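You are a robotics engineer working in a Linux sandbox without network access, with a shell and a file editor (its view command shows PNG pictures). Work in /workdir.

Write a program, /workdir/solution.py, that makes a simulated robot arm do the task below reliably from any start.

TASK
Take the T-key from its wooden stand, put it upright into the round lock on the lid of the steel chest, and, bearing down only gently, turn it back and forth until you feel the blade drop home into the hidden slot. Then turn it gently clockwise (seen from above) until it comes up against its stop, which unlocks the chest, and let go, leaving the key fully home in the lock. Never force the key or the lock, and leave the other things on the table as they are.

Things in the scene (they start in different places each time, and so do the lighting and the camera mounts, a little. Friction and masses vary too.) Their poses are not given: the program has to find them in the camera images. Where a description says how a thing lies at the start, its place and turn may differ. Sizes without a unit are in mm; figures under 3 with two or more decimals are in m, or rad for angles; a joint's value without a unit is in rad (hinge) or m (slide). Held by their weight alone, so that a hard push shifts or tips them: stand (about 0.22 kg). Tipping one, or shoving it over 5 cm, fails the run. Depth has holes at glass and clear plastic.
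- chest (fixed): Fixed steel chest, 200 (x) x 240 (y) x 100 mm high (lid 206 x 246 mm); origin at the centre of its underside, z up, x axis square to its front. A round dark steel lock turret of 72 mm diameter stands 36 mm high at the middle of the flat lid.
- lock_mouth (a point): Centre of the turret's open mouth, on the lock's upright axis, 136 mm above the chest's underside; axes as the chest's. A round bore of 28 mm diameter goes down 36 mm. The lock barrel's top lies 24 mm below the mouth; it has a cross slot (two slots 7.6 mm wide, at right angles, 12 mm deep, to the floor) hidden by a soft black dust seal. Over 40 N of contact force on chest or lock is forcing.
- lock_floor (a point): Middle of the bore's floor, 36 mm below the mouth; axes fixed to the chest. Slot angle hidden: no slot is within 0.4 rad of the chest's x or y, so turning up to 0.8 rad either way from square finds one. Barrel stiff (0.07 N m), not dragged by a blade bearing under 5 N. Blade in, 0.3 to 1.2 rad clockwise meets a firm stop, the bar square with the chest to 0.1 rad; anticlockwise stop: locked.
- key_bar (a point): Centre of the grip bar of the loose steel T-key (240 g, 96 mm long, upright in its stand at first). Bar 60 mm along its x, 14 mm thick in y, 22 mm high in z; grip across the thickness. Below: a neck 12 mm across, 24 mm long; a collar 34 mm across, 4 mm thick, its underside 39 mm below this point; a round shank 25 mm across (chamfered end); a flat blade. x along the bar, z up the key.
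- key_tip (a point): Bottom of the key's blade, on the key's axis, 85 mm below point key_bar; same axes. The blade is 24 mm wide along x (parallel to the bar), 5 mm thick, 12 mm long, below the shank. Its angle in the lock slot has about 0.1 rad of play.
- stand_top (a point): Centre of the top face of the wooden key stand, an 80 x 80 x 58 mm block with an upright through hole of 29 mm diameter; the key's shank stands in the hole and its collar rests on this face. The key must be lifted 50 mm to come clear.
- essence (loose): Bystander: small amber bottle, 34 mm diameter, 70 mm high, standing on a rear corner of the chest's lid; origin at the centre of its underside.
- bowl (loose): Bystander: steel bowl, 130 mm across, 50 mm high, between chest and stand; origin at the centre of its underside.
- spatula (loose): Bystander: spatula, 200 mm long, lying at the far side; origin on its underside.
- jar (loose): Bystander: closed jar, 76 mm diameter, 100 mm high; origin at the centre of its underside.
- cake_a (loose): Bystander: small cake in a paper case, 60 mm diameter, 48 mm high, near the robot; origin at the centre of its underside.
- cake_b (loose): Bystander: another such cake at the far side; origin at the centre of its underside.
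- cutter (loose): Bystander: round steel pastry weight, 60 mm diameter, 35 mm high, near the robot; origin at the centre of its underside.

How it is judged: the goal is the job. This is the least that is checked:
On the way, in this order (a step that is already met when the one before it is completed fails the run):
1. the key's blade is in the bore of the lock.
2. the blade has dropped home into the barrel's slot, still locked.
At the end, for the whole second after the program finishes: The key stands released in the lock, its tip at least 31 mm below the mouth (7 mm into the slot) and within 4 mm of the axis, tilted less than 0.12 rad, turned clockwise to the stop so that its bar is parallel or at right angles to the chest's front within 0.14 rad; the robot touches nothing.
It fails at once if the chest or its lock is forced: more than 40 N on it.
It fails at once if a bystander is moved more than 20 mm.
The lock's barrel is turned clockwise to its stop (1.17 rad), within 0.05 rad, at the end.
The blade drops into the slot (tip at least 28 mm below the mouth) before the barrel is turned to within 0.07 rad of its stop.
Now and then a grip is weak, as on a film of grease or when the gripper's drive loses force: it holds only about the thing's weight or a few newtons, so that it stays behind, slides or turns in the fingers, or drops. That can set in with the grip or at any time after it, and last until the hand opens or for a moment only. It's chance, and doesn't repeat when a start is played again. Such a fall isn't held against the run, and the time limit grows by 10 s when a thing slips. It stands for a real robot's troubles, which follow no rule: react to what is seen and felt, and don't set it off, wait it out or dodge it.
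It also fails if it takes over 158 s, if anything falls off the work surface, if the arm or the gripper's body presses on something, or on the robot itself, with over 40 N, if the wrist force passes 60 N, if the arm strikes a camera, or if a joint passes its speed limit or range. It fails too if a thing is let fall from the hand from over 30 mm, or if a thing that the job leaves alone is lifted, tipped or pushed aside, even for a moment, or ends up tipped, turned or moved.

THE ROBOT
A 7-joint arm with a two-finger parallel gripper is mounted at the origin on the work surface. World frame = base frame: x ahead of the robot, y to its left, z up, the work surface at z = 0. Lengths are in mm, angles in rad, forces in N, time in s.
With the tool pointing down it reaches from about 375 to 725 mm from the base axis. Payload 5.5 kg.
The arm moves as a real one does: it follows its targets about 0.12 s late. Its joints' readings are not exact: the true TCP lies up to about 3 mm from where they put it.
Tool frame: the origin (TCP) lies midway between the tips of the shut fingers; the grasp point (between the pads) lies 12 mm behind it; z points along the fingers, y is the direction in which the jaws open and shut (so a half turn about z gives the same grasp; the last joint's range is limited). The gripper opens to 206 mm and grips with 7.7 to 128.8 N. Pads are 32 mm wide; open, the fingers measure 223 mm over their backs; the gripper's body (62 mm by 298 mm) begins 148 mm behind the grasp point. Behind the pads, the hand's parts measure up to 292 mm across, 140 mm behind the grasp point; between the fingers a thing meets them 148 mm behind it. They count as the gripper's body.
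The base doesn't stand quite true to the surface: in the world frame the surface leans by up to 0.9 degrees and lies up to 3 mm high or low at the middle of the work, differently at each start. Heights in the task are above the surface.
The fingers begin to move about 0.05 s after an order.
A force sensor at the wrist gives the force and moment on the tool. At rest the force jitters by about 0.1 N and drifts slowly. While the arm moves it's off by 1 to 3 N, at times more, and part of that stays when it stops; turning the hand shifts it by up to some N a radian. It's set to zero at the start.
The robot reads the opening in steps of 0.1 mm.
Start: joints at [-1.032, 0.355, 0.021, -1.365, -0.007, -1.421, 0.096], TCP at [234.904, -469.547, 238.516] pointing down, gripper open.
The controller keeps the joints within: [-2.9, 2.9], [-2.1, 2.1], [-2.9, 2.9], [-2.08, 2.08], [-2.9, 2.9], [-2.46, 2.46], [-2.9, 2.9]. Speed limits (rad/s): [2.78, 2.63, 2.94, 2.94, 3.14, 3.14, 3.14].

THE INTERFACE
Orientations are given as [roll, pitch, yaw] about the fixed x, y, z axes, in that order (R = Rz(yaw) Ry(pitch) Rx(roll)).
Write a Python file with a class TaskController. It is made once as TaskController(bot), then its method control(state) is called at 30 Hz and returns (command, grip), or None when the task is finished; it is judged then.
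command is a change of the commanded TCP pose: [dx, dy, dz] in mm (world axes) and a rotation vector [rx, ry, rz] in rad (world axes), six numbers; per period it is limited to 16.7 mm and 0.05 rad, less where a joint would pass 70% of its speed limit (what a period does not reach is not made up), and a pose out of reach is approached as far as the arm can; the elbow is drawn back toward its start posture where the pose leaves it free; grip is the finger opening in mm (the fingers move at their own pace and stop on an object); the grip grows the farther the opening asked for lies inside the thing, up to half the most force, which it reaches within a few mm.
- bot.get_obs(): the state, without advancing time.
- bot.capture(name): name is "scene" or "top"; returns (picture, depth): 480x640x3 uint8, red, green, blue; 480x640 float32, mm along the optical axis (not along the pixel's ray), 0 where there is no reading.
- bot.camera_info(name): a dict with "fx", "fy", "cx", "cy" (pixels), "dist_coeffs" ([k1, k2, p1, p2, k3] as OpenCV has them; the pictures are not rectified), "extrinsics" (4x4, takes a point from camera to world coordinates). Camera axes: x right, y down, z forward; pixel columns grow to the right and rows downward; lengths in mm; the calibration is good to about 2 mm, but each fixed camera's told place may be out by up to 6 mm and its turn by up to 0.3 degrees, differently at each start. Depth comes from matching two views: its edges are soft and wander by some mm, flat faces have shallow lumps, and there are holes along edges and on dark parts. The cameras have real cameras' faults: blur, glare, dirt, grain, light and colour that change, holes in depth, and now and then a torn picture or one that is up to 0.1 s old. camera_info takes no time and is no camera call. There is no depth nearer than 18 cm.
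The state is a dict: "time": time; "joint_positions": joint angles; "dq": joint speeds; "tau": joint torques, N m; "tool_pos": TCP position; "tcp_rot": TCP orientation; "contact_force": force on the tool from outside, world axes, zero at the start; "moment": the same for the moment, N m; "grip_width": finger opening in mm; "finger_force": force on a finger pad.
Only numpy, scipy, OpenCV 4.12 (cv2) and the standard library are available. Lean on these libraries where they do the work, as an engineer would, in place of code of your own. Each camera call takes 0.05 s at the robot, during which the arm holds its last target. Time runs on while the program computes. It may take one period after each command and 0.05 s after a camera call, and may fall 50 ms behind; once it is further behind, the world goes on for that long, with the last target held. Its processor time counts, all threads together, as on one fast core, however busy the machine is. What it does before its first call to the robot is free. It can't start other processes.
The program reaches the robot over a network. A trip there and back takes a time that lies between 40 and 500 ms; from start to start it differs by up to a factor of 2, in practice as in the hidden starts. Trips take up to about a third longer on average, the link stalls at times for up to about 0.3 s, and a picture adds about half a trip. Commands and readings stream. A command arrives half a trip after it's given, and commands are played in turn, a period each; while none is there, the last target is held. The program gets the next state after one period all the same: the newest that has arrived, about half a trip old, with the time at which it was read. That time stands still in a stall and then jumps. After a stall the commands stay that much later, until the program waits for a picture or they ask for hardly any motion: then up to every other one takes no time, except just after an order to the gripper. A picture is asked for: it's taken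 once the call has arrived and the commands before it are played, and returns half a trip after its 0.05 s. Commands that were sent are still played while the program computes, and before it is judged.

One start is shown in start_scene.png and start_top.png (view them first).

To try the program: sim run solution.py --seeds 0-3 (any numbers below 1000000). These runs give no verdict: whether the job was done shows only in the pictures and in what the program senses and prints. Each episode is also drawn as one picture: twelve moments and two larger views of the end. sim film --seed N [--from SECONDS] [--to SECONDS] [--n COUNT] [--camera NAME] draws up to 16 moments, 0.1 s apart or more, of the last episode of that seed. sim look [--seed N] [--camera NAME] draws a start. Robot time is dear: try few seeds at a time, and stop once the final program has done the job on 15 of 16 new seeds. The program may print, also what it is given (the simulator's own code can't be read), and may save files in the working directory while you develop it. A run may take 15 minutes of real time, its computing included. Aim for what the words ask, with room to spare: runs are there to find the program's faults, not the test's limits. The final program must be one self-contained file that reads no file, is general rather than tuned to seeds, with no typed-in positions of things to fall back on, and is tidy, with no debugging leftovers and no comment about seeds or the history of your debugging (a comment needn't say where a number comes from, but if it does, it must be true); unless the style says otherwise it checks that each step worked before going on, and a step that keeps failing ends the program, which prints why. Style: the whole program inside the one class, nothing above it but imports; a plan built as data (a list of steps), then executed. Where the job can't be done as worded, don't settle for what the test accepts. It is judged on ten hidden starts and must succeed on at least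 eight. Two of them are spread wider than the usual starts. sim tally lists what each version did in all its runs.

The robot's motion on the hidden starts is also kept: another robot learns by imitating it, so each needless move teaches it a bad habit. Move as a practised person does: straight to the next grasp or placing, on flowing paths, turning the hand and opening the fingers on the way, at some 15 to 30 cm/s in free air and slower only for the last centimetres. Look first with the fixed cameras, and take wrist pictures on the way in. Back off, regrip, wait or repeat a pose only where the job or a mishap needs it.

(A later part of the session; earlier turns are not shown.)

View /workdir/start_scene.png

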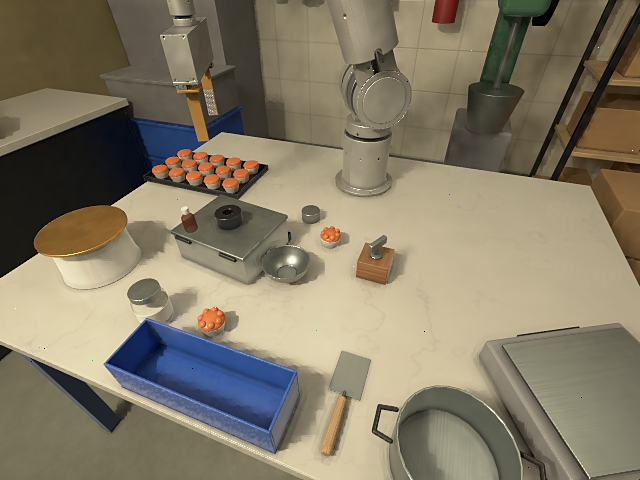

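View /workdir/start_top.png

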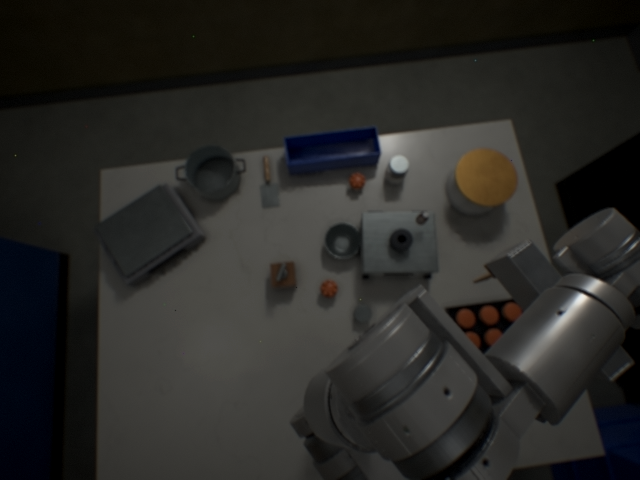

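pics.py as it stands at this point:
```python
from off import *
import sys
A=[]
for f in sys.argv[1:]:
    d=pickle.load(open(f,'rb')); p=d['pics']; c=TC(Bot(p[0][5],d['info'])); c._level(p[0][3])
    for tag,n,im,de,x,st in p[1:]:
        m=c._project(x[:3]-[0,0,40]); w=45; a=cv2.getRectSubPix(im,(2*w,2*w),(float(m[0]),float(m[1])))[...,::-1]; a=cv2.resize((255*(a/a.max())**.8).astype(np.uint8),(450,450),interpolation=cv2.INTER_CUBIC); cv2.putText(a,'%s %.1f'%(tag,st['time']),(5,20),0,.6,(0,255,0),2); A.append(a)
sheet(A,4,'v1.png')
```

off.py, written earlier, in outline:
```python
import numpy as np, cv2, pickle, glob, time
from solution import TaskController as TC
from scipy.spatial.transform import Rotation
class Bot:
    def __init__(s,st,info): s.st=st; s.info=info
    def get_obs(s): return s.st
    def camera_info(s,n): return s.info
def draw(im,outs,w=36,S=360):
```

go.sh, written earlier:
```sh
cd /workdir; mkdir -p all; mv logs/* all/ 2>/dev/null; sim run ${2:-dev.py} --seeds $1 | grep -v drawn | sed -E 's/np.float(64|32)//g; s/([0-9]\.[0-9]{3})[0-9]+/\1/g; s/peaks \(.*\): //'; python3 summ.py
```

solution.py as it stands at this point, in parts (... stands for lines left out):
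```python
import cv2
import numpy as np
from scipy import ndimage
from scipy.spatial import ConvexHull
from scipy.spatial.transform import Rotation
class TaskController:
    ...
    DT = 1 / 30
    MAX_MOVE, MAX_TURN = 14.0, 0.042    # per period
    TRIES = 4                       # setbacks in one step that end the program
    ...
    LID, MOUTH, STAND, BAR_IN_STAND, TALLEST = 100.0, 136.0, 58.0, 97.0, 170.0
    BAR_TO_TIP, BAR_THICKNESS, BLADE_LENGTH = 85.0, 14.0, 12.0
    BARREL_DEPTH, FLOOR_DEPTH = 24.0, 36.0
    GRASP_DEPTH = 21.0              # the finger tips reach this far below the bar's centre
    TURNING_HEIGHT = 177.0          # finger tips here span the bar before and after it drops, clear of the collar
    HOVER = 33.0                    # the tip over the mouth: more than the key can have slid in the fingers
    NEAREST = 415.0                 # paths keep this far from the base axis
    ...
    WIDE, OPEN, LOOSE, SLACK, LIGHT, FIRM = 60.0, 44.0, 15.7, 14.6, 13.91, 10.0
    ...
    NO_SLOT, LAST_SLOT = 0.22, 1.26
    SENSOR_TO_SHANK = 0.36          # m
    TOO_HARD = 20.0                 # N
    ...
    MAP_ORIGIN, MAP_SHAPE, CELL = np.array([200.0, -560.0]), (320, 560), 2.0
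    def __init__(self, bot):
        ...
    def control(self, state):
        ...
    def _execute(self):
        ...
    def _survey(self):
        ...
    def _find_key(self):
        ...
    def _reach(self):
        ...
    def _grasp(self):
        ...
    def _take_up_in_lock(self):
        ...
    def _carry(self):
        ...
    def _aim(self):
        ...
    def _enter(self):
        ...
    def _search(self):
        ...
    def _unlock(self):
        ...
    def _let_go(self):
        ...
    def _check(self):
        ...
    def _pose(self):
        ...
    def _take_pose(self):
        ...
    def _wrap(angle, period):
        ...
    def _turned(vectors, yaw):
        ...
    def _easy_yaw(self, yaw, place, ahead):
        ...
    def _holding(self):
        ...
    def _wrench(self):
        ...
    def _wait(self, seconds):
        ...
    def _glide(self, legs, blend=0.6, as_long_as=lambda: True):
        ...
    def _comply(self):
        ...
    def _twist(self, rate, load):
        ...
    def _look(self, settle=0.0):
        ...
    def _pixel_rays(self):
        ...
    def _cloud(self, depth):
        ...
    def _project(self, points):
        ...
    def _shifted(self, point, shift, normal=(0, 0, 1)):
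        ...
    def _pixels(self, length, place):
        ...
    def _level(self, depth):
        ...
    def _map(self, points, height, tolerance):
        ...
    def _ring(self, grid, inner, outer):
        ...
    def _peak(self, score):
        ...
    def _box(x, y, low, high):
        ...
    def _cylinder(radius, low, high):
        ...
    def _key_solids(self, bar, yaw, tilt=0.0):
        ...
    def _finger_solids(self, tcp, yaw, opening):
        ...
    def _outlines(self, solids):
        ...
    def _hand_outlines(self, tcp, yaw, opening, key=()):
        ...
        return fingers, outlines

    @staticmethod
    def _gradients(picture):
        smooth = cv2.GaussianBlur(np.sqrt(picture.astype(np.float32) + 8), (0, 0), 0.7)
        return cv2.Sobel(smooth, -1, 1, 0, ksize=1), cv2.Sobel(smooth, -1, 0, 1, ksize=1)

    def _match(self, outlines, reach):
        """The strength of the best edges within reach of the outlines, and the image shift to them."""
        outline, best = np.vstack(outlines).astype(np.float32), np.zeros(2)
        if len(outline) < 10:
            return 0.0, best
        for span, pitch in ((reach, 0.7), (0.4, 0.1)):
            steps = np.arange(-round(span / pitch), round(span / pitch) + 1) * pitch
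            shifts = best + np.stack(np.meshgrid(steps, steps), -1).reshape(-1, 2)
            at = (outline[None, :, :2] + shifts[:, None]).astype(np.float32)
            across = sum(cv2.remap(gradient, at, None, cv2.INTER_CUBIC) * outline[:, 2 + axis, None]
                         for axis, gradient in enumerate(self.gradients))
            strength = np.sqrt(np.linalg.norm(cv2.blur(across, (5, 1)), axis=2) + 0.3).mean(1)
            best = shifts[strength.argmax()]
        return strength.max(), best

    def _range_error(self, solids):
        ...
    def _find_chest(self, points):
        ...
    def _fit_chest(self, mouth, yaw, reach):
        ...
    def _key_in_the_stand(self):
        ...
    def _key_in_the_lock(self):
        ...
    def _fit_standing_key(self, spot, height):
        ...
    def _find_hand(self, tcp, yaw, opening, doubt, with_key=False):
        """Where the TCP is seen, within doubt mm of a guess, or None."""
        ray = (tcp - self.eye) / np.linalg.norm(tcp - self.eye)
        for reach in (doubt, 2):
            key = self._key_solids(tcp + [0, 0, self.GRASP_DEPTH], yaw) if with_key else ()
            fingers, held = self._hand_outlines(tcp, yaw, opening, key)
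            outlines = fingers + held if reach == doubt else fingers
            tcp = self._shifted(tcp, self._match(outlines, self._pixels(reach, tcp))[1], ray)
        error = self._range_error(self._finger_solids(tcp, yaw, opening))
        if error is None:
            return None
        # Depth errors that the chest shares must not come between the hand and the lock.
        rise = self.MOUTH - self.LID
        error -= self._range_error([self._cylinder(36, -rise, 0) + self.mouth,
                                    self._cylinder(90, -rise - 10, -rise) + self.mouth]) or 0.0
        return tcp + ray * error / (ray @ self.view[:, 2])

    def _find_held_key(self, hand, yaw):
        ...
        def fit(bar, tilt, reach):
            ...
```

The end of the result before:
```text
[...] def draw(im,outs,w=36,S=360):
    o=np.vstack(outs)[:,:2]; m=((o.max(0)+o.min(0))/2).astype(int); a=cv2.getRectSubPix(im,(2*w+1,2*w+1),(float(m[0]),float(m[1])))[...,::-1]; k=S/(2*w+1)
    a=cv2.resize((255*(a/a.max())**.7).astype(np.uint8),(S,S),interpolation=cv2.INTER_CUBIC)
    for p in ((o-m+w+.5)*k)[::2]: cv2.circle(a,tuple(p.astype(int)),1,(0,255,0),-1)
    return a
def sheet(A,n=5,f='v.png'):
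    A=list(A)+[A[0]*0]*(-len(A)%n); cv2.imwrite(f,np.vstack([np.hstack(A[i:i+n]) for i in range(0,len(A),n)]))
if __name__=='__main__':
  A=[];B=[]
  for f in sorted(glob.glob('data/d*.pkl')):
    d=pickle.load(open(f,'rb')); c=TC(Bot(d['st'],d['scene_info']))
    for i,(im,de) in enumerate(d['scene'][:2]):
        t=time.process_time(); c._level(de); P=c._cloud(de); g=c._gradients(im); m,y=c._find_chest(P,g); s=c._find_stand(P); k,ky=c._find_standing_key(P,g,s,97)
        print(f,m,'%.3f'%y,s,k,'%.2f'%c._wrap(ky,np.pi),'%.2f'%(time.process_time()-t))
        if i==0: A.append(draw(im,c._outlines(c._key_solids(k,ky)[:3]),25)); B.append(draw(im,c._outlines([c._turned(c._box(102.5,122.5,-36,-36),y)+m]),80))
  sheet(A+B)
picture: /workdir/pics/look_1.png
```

```bash
cd /workdir && cat > dev2.py <<'EOF'
import sys; sys.path.insert(0,'/workdir')
import solution, devlog
class S(solution.TaskController):
    def _grasp(s):
        print('bias',s.bias,'bar',s.bar,s.bar_yaw,'target',s.target,'pose',s._pose())
        s.setbacks['grasp']=9
        yield
        return 'stop','x'
TaskController=devlog.logged(S)
EOF
bash go.sh 103 dev2.py; python3 pics.py logs/*.pkl; sim film --seed 103 --help | head -5
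```

```text
seed 103: ran (6.46 s, 0.3 s of it while the program computed)
  {'wrist_N': 2.48, 'joint_speed': 0.18}
  printed:
    bias [-3.8  -4.22 13.92] bar [ 552.35 -195.89   97.  ] 0.530 target [ 552.1  -195.77  147.      0.53] pose [ 552.1  -196.43  147.45    0.53]
    Giving up at 'grasp': stop
    log 70654
1 run
logs/e70654.pkl SUM 0 T 3.6 Fz enter 0.0 search med 0.0 max 0.0 unlock 0.0 side 0.0 Mz peak 0.00 q7 -0.71..0.10 q4 -1.50 carry pad min -1.0 pics 2
usage: sim film [-h] [--seed SEED] [--from START] [--to STOP] [--n N]
                [--camera CAMERA]

options:
  -h, --help       show this help message and exit
```

```bash
cd /workdir && cat > hf.py <<'EOF'
from off import *
import sys
def setup(f,k=1):
    d=pickle.load(open(f,'rb')); p=d['pics']; c=TC(Bot(p[0][5],d['info'])); 
    c.depth=p[0][3]; c.gradients=c._gradients(p[0][2]); c._level(c.depth); c._fit_chest(*c._find_chest(c._cloud(c.depth)),reach=6)
    r=[q for q in p if q[0]=='reach']
    if not r: return None
    tag,n,im,de,x,st=r[0]; c.depth=de; c.gradients=c._gradients(im); c.state=st; c.target=x; c._fit_chest(c.mouth,c.chest_yaw,3)
    return d,c,im,c._pose()
if __name__=='__main__':
    d,c,im,pose=setup(sys.argv[1]); h=c._find_hand(pose[:3],pose[3],44,13); print(h-pose[:3])
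    A=[draw(im,c._hand_outlines(t,pose[3],44)[0],45,540) for t in (pose[:3],h)]
    m=c._project(pose[:3]+[0,0,30]); a=cv2.getRectSubPix(im,(91,91),(float(m[0]),float(m[1])))[...,::-1]; A.append(cv2.resize((255*(a/a.max())**.7).astype(np.uint8),(540,540),interpolation=cv2.INTER_CUBIC))
    sheet(A,3)
EOF
python3 hf.py logs/e70654.pkl; ls all | wc -l
```

View /workdir/v.png

```text
[-3.8  -4.21 13.92]
29
```

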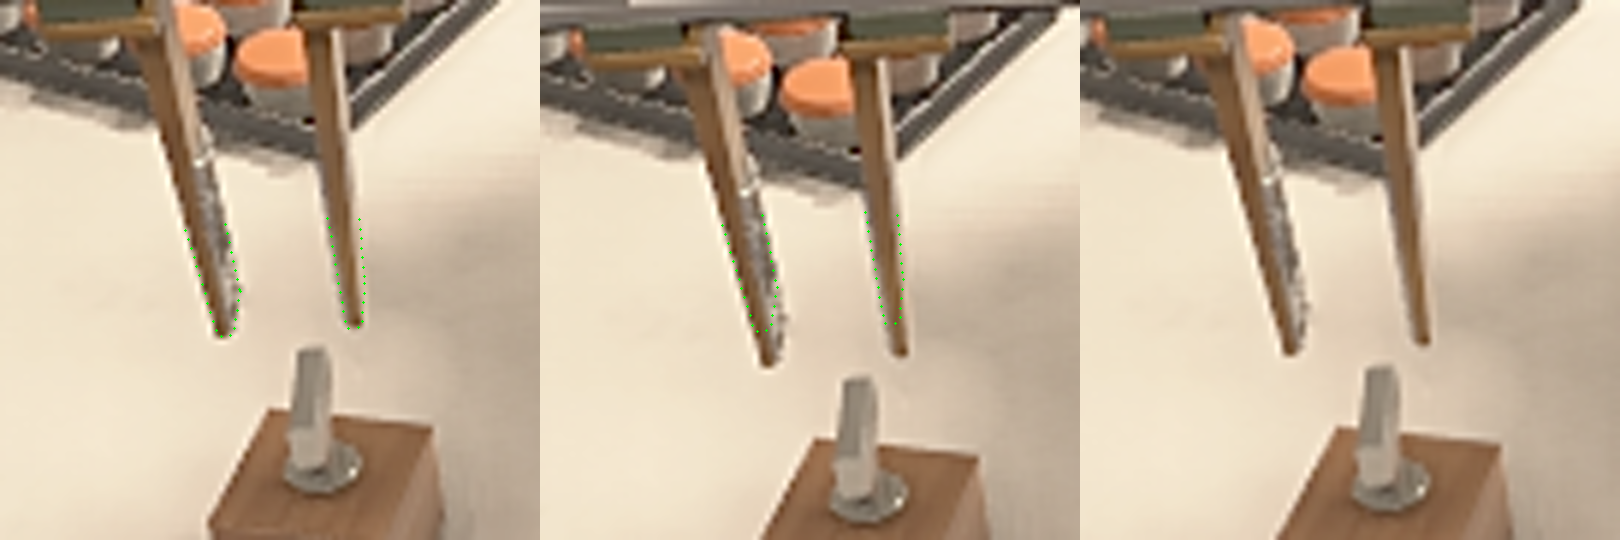

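```bash
cd /workdir && cp logs/* all/ && cat > hf2.py <<'EOF'
from hf import *
A=[];S=[]
for f in sorted(glob.glob('all/*.pkl')):
    r=setup(f)
    if r is None: continue
    d,c,im,pose=r; w=c.state['grip_width']; h=c._find_hand(pose[:3],pose[3],w,13); v=c.eye-pose[:3]
    rel=c._wrap(pose[3]-np.arctan2(v[1],v[0]),np.pi)
    print(f,'w %.1f rel %.2f'%(w,rel),None if h is None else h-pose[:3], 'final',d['v']['bias'])
    if h is not None: A.append(draw(im,c._hand_outlines(h,pose[3],w)[0],36,300))
sheet(A,6)
EOF
python3 hf2.py
```

View /workdir/v.png

```text
all/e01886.pkl w 44.0 rel 0.66 [ 4.24  5.32 -2.63] final [ 4.23  5.32 -2.64]
all/e04699.pkl w 44.0 rel -0.76 [9.81 2.82 2.88] final [9.79 2.81 2.86]
all/e05922.pkl w 44.0 rel -1.43 [-5.33  0.06 -2.68] final [-5.35  0.04 -2.7 ]
all/e12652.pkl w 44.0 rel -0.07 [ 4.2   1.55 -2.76] final [ 5.61  2.1  -0.89]
all/e66019.pkl w 44.0 rel -0.58 [-2.55  4.56  1.57] final [-2.27  2.76  0.83]
all/e67146.pkl w 44.0 rel -0.07 [-1.49 -1.97  1.17] final [ 0.76  1.06 -6.1 ]
all/e68051.pkl w 44.0 rel -1.20 [ 1.38  9.01 -0.52] final [ 1.38  9.01 -0.52]
all/e70654.pkl w 44.0 rel -0.18 [-3.8  -4.21 13.92] final [-3.8  -4.22 13.92]
all/e76200.pkl w 44.0 rel -1.40 [-2.08  2.45 -6.01] final [ 0.28  2.53 -4.83]
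all/e76413.pkl w 44.0 rel -0.81 [-1.19  3.84 -2.72] final [-1.19  3.84 -2.73]
all/e79218.pkl w 44.0 rel -0.39 [-4.57  4.71 -1.02] final [-4.58  4.71 -1.02]
all/e80715.pkl w 44.0 rel 0.26 [-1.89  1.58 -7.19] final [-1.88  1.59 -7.18]
all/e82430.pkl w 44.0 rel -0.33 [ 0.84 -0.51  1.88] final [ 0.84 -0.51  1.89]
all/e82654.pkl w 44.0 rel -1.18 [3.65 1.34 2.41] final [5.47 0.39 3.72]
all/e84103.pkl w 44.0 rel -0.75 [-2.46  3.22 -2.67] final [-2.47  3.22 -2.68]
all/e84735.pkl w 44.0 rel -0.34 [3.35 2.72 4.37] final [ 8.62  4.42 21.27]
all/e85053.pkl w 44.0 rel 0.00 [2.63 1.65 1.28] final [ 4.3   3.8  -3.01]
all/e85818.pkl w 44.0 rel 0.21 [-1.9   3.96 -1.89] final [ 0.59  4.83 -2.55]
all/e85994.pkl w 44.0 rel -0.54 [-6.56 -0.93 -1.75] final [-6.54 -0.93 -1.74]
all/e86559.pkl w 44.0 rel -0.87 [ 3.84  2.67 -2.59] final [ 3.79 -0.94 -3.19]
all/e86935.pkl w 44.0 rel -0.32 [5.52 1.92 2.98] final [10.51  2.23  2.25]
all/e88227.pkl w 44.0 rel -0.10 [ 0.6   5.75 -3.63] final [ 0.47  5.9  -3.07]
all/e88634.pkl w 44.0 rel -0.47 [-1.21  3.31 -6.43] final [-1.21  3.31 -6.43]
all/e89984.pkl w 44.0 rel -0.83 [-0.74  6.14  0.58] final [-0.75  6.13  0.57]
all/e90507.pkl w 44.0 rel -0.48 [-1.46  4.37 -4.42] final [-1.47  4.36 -4.43]
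all/e90860.pkl w 44.0 rel -0.09 [-5.95 -1.11 -4.36] final [-6.05 -1.13 -4.45]
all/e92393.pkl w 44.0 rel -0.15 [-6.01  5.99 -1.63] final [-5.92  5.85 -0.98]
all/e93752.pkl w 44.0 rel -0.73 [ 0.17  4.67 -0.15] final [-0.38  6.47 -4.62]
all/e97908.pkl w 44.0 rel -0.36 [-3.67  0.84  3.7 ] final [-0.82  2.31  1.98]
all/e99483.pkl w 44.0 rel -0.67 [-1.43  5.53  1.9 ] final [-1.38  5.56  1.94]
```

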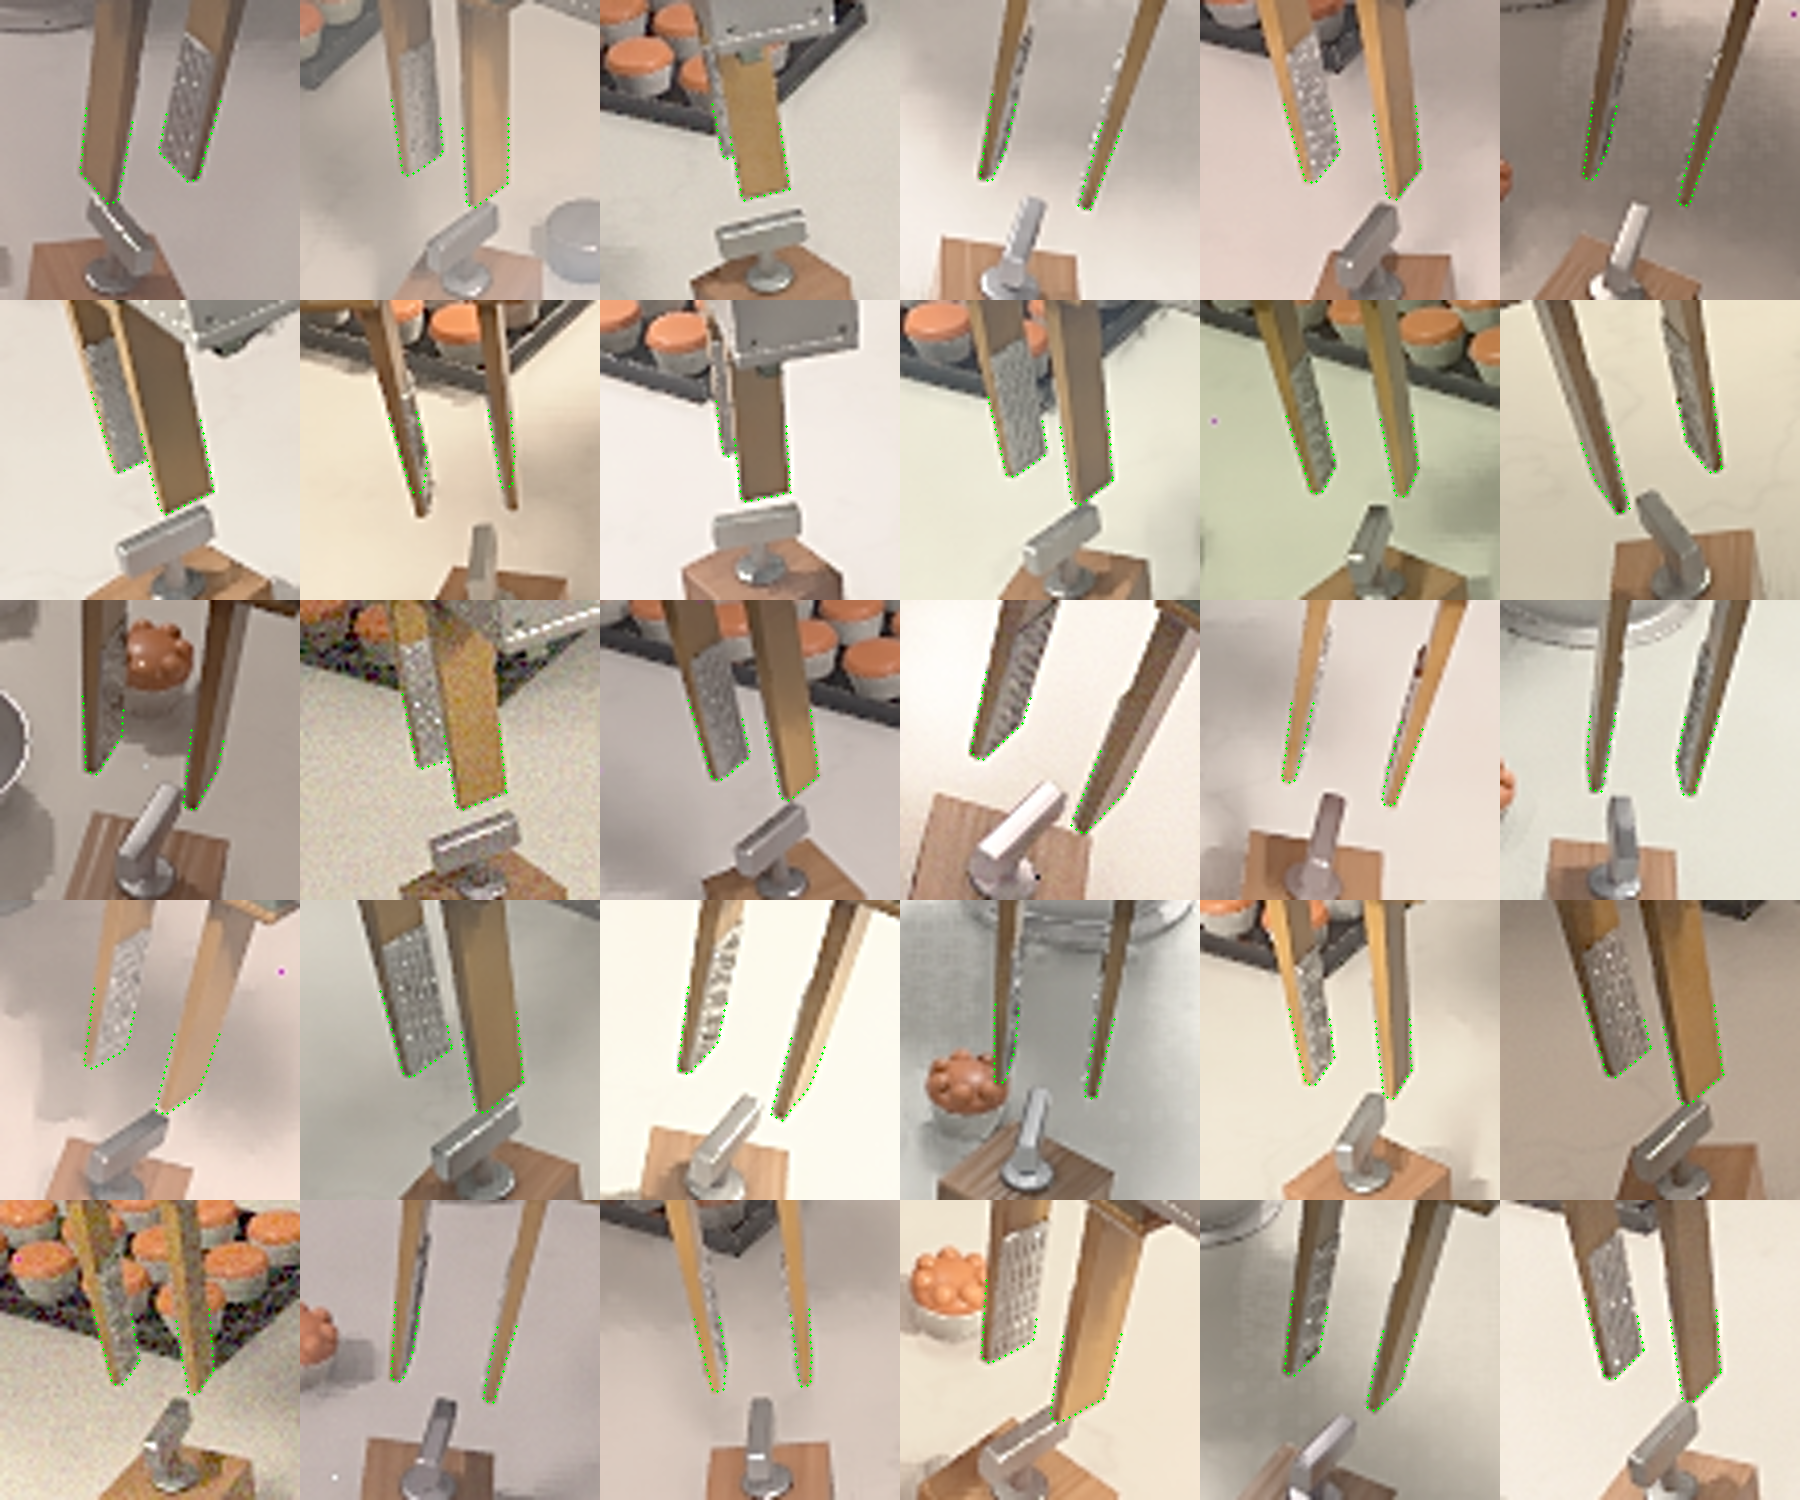

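```bash
cd /workdir && cat > hf3.py <<'EOF'
from hf import *
cases=[]
for f in sorted(glob.glob('all/*.pkl')):
    d=pickle.load(open(f,'rb')); p=d['pics']; first=None
    for tag,n,im,de,x,st in p:
        if tag!='reach': continue
        c=TC(Bot(p[0][5],d['info'])); c.gradients=c._gradients(p[0][2]); c._level(p[0][3]); c._fit_chest(*c._find_chest(c._cloud(p[0][3])),reach=6)
        c.depth=de; c.gradients=c._gradients(im); c.state=st; c.target=x; pose=c._pose(); w=st['grip_width']
        g=np.zeros(3) if first is None else first
        h=c._find_hand(pose[:3]+g,pose[3],w,4 if ('70654' in f or first is not None) else 13)
        if h is None: continue
        if first is None: first=h-pose[:3]
        cases.append((f,c,im,pose,w,h))
pickle.dump([(f,{k:v for k,v in c.__dict__.items() if k not in('plan','program','bot','rays')},im,pose,w,h) for f,c,im,pose,w,h in cases],open('cases.pkl','wb'))
print(len(cases)); sheet([draw(im,c._hand_outlines(h,pose[3],w)[0],30,225) for f,c,im,pose,w,h in cases],8)
EOF
python3 hf3.py
cat > hf4.py <<'EOF'
from off import *
cases=[]
for f,v,im,pose,w,h in pickle.load(open('cases.pkl','rb')):
    c=TC.__new__(TC); c.__dict__.update(v); cases.append((f,c,im,pose,w,h))
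def smap(c,o,shifts):
    o=o.astype(np.float32); at=(o[None,:,:2]+shifts[:,None]).astype(np.float32)
    ac=sum(cv2.remap(g,at,None,cv2.INTER_CUBIC)*o[:,2+a,None] for a,g in enumerate(c.gradients))
    return np.sqrt(np.linalg.norm(cv2.blur(ac,(5,1)),axis=2)+.3)
def degrade(im,rng):
    a=cv2.GaussianBlur(im.astype(np.float32),(0,0),rng.uniform(.3,1.2))*rng.uniform(.5,1.3); return (a+rng.normal(0,rng.uniform(2,10),a.shape)).clip(0,255).astype(np.uint8)
if __name__=='__main__':
  res={}; rng=np.random.default_rng(0)
  for f,c,im,pose,w,h in cases:
   for rep in range(4):
    c.gradients=c._gradients(im if rep==0 else degrade(im,rng))
    o=np.vstack(c._hand_outlines(h,pose[3],w)[0]); R=c._pixels(18,h); st=np.arange(-round(R/.5),round(R/.5)+1)*.5; sh=np.stack(np.meshgrid(st,st),-1).reshape(-1,2)
    S=smap(c,o,sh); up=c._project(h+[0,0,1])-c._project(h); up/=np.linalg.norm(up); e=abs(o[:,2:]@up)
    N=o[:,2:]; Ci=np.linalg.inv(N.T@N/len(N)); lev=np.einsum('ij,jk,ik->i',N,Ci,N)
    V={'plain':S.mean(1),'lev':S@lev/lev.sum(),'levsq':S@lev**.5/(lev**.5).sum()}
    o2=np.vstack(c._hand_outlines(h-[0,0,16],pose[3],w)[0]); low=(o[:,:2]@up).min()
    hulls=[cv2.convexHull(c._project(s).astype(np.float32)) for s in c._finger_solids(h,pose[3],w)]
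    k=np.array([all(cv2.pointPolygonTest(H,p,True)<-1.5 for H in hulls) for p in o2[:,:2].tolist()])&(abs(o2[:,2:]@up)<.5)
    S2=smap(c,o2[k],sh).mean(1)
    V['neg.2']=V['plain']-.2*S2; V['neg.4']=V['plain']-.4*S2; V['lev neg.2']=V['lev']-.2*S2
    near=np.linalg.norm(sh,axis=1)<c._pixels(3,h); far=np.linalg.norm(sh,axis=1)>c._pixels(7,h)
    for n,s in V.items(): res.setdefault((n,rep>0),[]).append((s[near].max()-s[far].max())/(s[near].max()-np.median(s)))
  for n,r in sorted(res.items()): print(n,np.sort(r)[:8],np.median(r).round(2))
EOF
python3 hf4.py
```

View /workdir/v.png

```text
33
('lev', False) [0.11 0.25 0.26 0.31 0.31 0.32 0.32 0.32] 0.39
('lev', True) [0.1  0.11 0.15 0.17 0.18 0.21 0.22 0.22] 0.36
('lev neg.2', False) [0.07 0.29 0.29 0.31 0.33 0.34 0.41 0.42] 0.48
('lev neg.2', True) [0.06 0.07 0.08 0.18 0.19 0.19 0.28 0.3 ] 0.44
('levsq', False) [0.11 0.16 0.17 0.19 0.2  0.22 0.22 0.23] 0.32
('levsq', True) [0.06 0.08 0.09 0.1  0.13 0.13 0.13 0.14] 0.28
('neg.2', False) [0.17 0.2  0.21 0.21 0.21 0.23 0.24 0.25] 0.33
('neg.2', True) [0.16 0.16 0.17 0.17 0.18 0.18 0.18 0.19] 0.31
('neg.4', False) [0.15 0.18 0.18 0.21 0.23 0.23 0.24 0.24] 0.32
('neg.4', True) [0.11 0.12 0.16 0.17 0.18 0.18 0.19 0.19] 0.31
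('plain', False) [-0.    0.1   0.12  0.13  0.13  0.15  0.15  0.16] 0.24
('plain', True) [-0.05 -0.03 -0.01  0.05  0.06  0.07  0.07  0.08] 0.22
```

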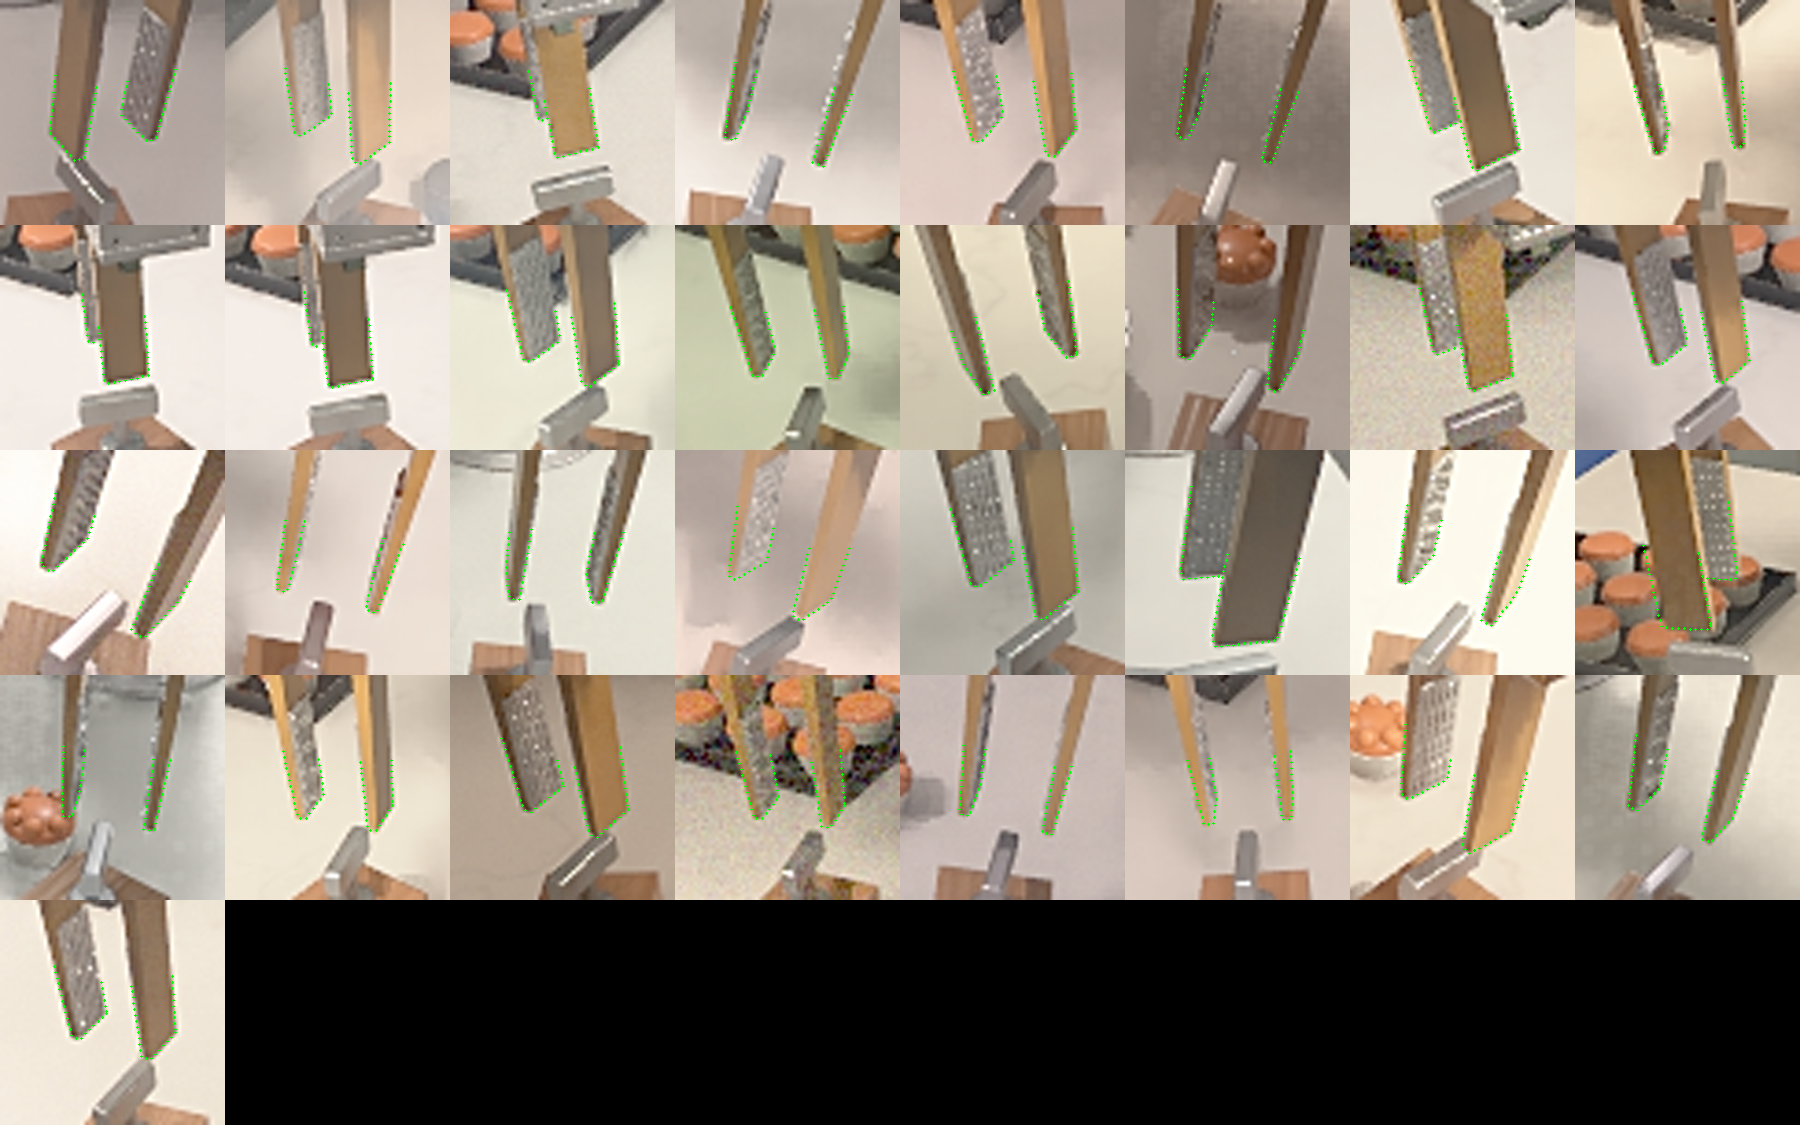

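```bash
cd /workdir && cp solution.py v_tidy.py && python3 - <<'EOF'
s=open('solution.py').read()
def sub(a,b):
    global s
    assert s.count(a)==1,(a,s.count(a))
    s=s.replace(a,b)
sub('''    def _match(self, outlines, reach):
        """The strength of the best edges within reach of the outlines, and the image shift to them."""
        outline, best = np.vstack(outlines).astype(np.float32), np.zeros(2)
        if len(outline) < 10:
            return 0.0, best
''','''    def _match(self, outlines, reach, slender=False):
        """The strength of the best edges within reach of the outlines, and the image shift to them.

        A slender outline could slide along itself, so its ends count as much as its sides,
        and of two like fits the nearer one wins.
        """
        outline, best = np.vstack(outlines).astype(np.float32), np.zeros(2)
        if len(outline) < 10:
            return 0.0, best
        normals = outline[:, 2:]
        weights = (normals * np.linalg.pinv(normals).T).sum(1) if slender else None
''')
sub('''            strength = np.sqrt(np.linalg.norm(cv2.blur(across, (5, 1)), axis=2) + 0.3).mean(1)
''','''            strength = np.average(np.sqrt(np.linalg.norm(cv2.blur(across, (5, 1)), axis=2) + 0.3), 1, weights)
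            if slender:
                strength *= 1 - 0.002 * (shifts ** 2).sum(1)
''')
sub('''self._match(outlines, self._pixels(reach, tcp))[1], ray)''','''self._match(outlines, self._pixels(reach, tcp), slender=True)[1], ray)''')
open('solution.py','w').write(s)
EOF
cat > hf5.py <<'EOF'
from off import *
from hf4 import degrade
import v_tidy
rng=np.random.default_rng(1); bad={0:0,1:0}; n=0
for f in sorted(glob.glob('all/*.pkl')):
    d=pickle.load(open(f,'rb')); p=d['pics']; out=[]
    for K in (v_tidy.TaskController,TC):
        c=K(Bot(p[0][5],d['info'])); c.gradients=c._gradients(p[0][2]); c._level(p[0][3]); c._fit_chest(*c._find_chest(c._cloud(p[0][3])),reach=6); o=[]
        for tag,_,im,de,x,st in p[1:]:
            c.depth=de; c.gradients=c._gradients(im); c.state=st; c.target=x; pose=c._pose(); c._fit_chest(c.mouth,c.chest_yaw,3)
            if tag=='reach':
                h=c._find_hand(pose[:3]+c.bias,pose[3],st['grip_width'],13)
                if h is not None: c.bias=h-pose[:3]
                o.append((tag,None if h is None else c.bias))
            if tag=='aim':
                h=c._find_hand(pose[:3]+c.bias,pose[3],14,9,True); t=None if h is None else c._find_held_key(h,pose[3])
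                o+= [('hand',None if h is None else h-pose[:3]),('tip',None if t is None else t-pose[:3])]
        out.append(o)
    print(f[4:10],' '.join('%s %s'%(a[0],(b[1]-a[1]).round(1) if a[1] is not None and b[1] is not None else (a[1],b[1])) for a,b in zip(*out)), '| px/mm %.2f'%c._pixels(1,pose[:3]))
EOF
python3 hf5.py
cat > hf6.py <<'EOF'
from hf4 import *
import v_tidy
rng=np.random.default_rng(1); E={0:[],1:[]}
for f,c,im,pose,w,h in cases:
    o=v_tidy.TaskController.__new__(v_tidy.TaskController); o.__dict__.update(c.__dict__)
    for r in range(12):
        g=c._gradients(degrade(im,rng)); guess=h+rng.normal(0,3.5,3).clip(-9,9)
        for i,k in enumerate((o,c)):
            k.gradients=g; t=k._find_hand(guess,pose[3],w,13); E[i].append((99 if t is None else np.linalg.norm(t-h),f))
for i in E: e=np.array([x[0] for x in E[i]]); print(i,len(e),np.percentile(e,[50,90,99]),[(round(a,1),b[4:10]) for a,b in sorted(E[i])[-8:]])
EOF
python3 hf6.py
```

```text
e01886 reach [0. 0. 0.] hand [ 0.2 -0.3  0.3] tip [ 0.1 -0.2  0. ] | px/mm 0.45
e04699 reach [ 0. -0. -0.] hand [0.  0.1 0.5] tip [ 0. -0.  0.] | px/mm 0.48
e05922 reach [0. 0. 0.] hand [0.  0.  0.8] tip [ 0.   0.1 -0.2] | px/mm 0.48
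e12652 reach [ 0.3 -0.3  0.5] hand [-0.8  1.4 -0. ] tip [-0.2 -0.3 -0.3] | px/mm 0.41
e66019 reach [ 0. -0. -0.] hand [0.  0.2 0.1] tip [0. 0. 0.] | px/mm 0.50
e67146 reach [-0.  -0.1  0.3] hand [ 0.3 -0.1 -1. ] tip [ 0.1 -0.   0. ] | px/mm 0.42
e68051 reach [ 0. -0. -0.] hand [ 0.  -0.   0.2] tip [0. 0. 0.] | px/mm 0.53
e70654 reach [  0.7   0.8 -16.5] | px/mm 0.40
e76200 reach [0.  0.  0.4] reach [ 0.1 -0.2  0.3] hand [ 0.  -0.2 -3. ] tip [ 0.   0.1 -0. ] | px/mm 0.44
e76413 reach [-0.2  0.1 -0.1] hand [-0.   0.   0.5] tip [-0. -0.  0.] hand [-0.   0.  -0.2] tip [-0.   0.1  0. ] | px/mm 0.52
e79218 reach [-0.   0.   0.3] hand [ 0.  -0.1  0. ] tip [ 0.  -0.  -0.2] | px/mm 0.56
e80715 reach [-0.  0.  0.] | px/mm 0.48
e82430 reach [-0.1 -0.   0.2] hand [-0.6  0.4 -0.3] tip [0.1 0.1 0.1] | px/mm 0.39
e82654 reach [0. 0. 0.] hand [ 0.1 -0.2 -0.3] tip [0.1 0.  0. ] | px/mm 0.43
e84103 reach [-0.1 -0.   0.2] hand [ 0.  -0.2  0. ] tip [0.  0.  0.1] | px/mm 0.48
e84735 reach [-0.  -0.1  0.2] hand [0.  0.3 6.6] tip [ 0.1 -0.1 -0.1] | px/mm 0.38
e85053 reach [-0.1  0.2  0. ] hand [0.  0.1 0.6] tip [ 0. -0.  0.] | px/mm 0.39
e85818 reach [-0.  -0.   0.3] hand [ 0.3 -0.1  0.2] tip [0.1 0.  0.1] | px/mm 0.44
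e85994 reach [ 0.4 -0.4  0.2] hand [ 0.2 -0.3  0.1] tip [-0.3 -0.1 -0.1] | px/mm 0.39
e86559 reach [ 0.  0. -0.] hand [-0.  0. -0.] tip [-0.  0. -0.] reach [ 0.  -0.   0.3] | px/mm 0.55
e86935 reach [ 0. -0. -0.] hand [-0.   0.   0.3] tip [0. 0. 0.] reach [ 0.  -0.1 -0.6] | px/mm 0.40
e88227 reach [-0.  -0.1  0.6] hand [-0.4  1.8  6.4] tip [0.2 0.  0.3] | px/mm 0.40
e88634 reach [-0.2  0.2  0.3] hand [ 0.  -0.1  0. ] tip [0.  0.1 0.1] | px/mm 0.50
e89984 reach [-0.  0. -0.] hand [ 0.  -0.   0.2] tip [ 0.   0.  -0.2] | px/mm 0.53
e90507 reach [-0.   0.   0.3] hand [ 0.  -0.1  0.1] tip [ 0.  -0.1  0.1] | px/mm 0.51
e90860 reach [ 0.  0. -0.] hand [-0.2  0.1 -0.4] tip [-0.   0.   0.3] | px/mm 0.37
e92393 reach [ 0.1 -0.1  0.7] hand [ 0.1 -0.1  0.4] tip [ 0.1 -0.2 -0.1] | px/mm 0.51
e93752 reach [ 0.2 -0.1 -0.2] hand [ 0.4 -0.3  0.2] tip [-0.2 -0.  -0. ] | px/mm 0.37
e97908 reach [ 0.1 -0.2 -0.3] hand [ 0.5 -0.4  0.7] tip [-0.2 -0.1 -0.1] | px/mm 0.42
e99483 reach [0. 0. 0.] hand [-0.   0.1 -0.3] tip [-0.  0. -0.] | px/mm 0.45
Traceback (most recent call last):
  File "/workdir/hf6.py", line 9, in <module>
    k.gradients=g; t=k._find_hand(guess,pose[3],w,13); E[i].append((99 if t is None else np.linalg.norm(t-h),f))
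                     ~~~~~~~~~~~~^^^^^^^^^^^^^^^^^^^^
  File "/workdir/v_tidy.py", line 663, in _find_hand
    error = self._range_error(self._finger_solids(tcp, yaw, opening))
  File "/workdir/v_tidy.py", line 579, in _range_error
    rays, depth = self.rays[window] @ self.view.T, self.depth[window]
                  ^^^^^^^^^
AttributeError: 'TaskController' object has no attribute 'rays'
```

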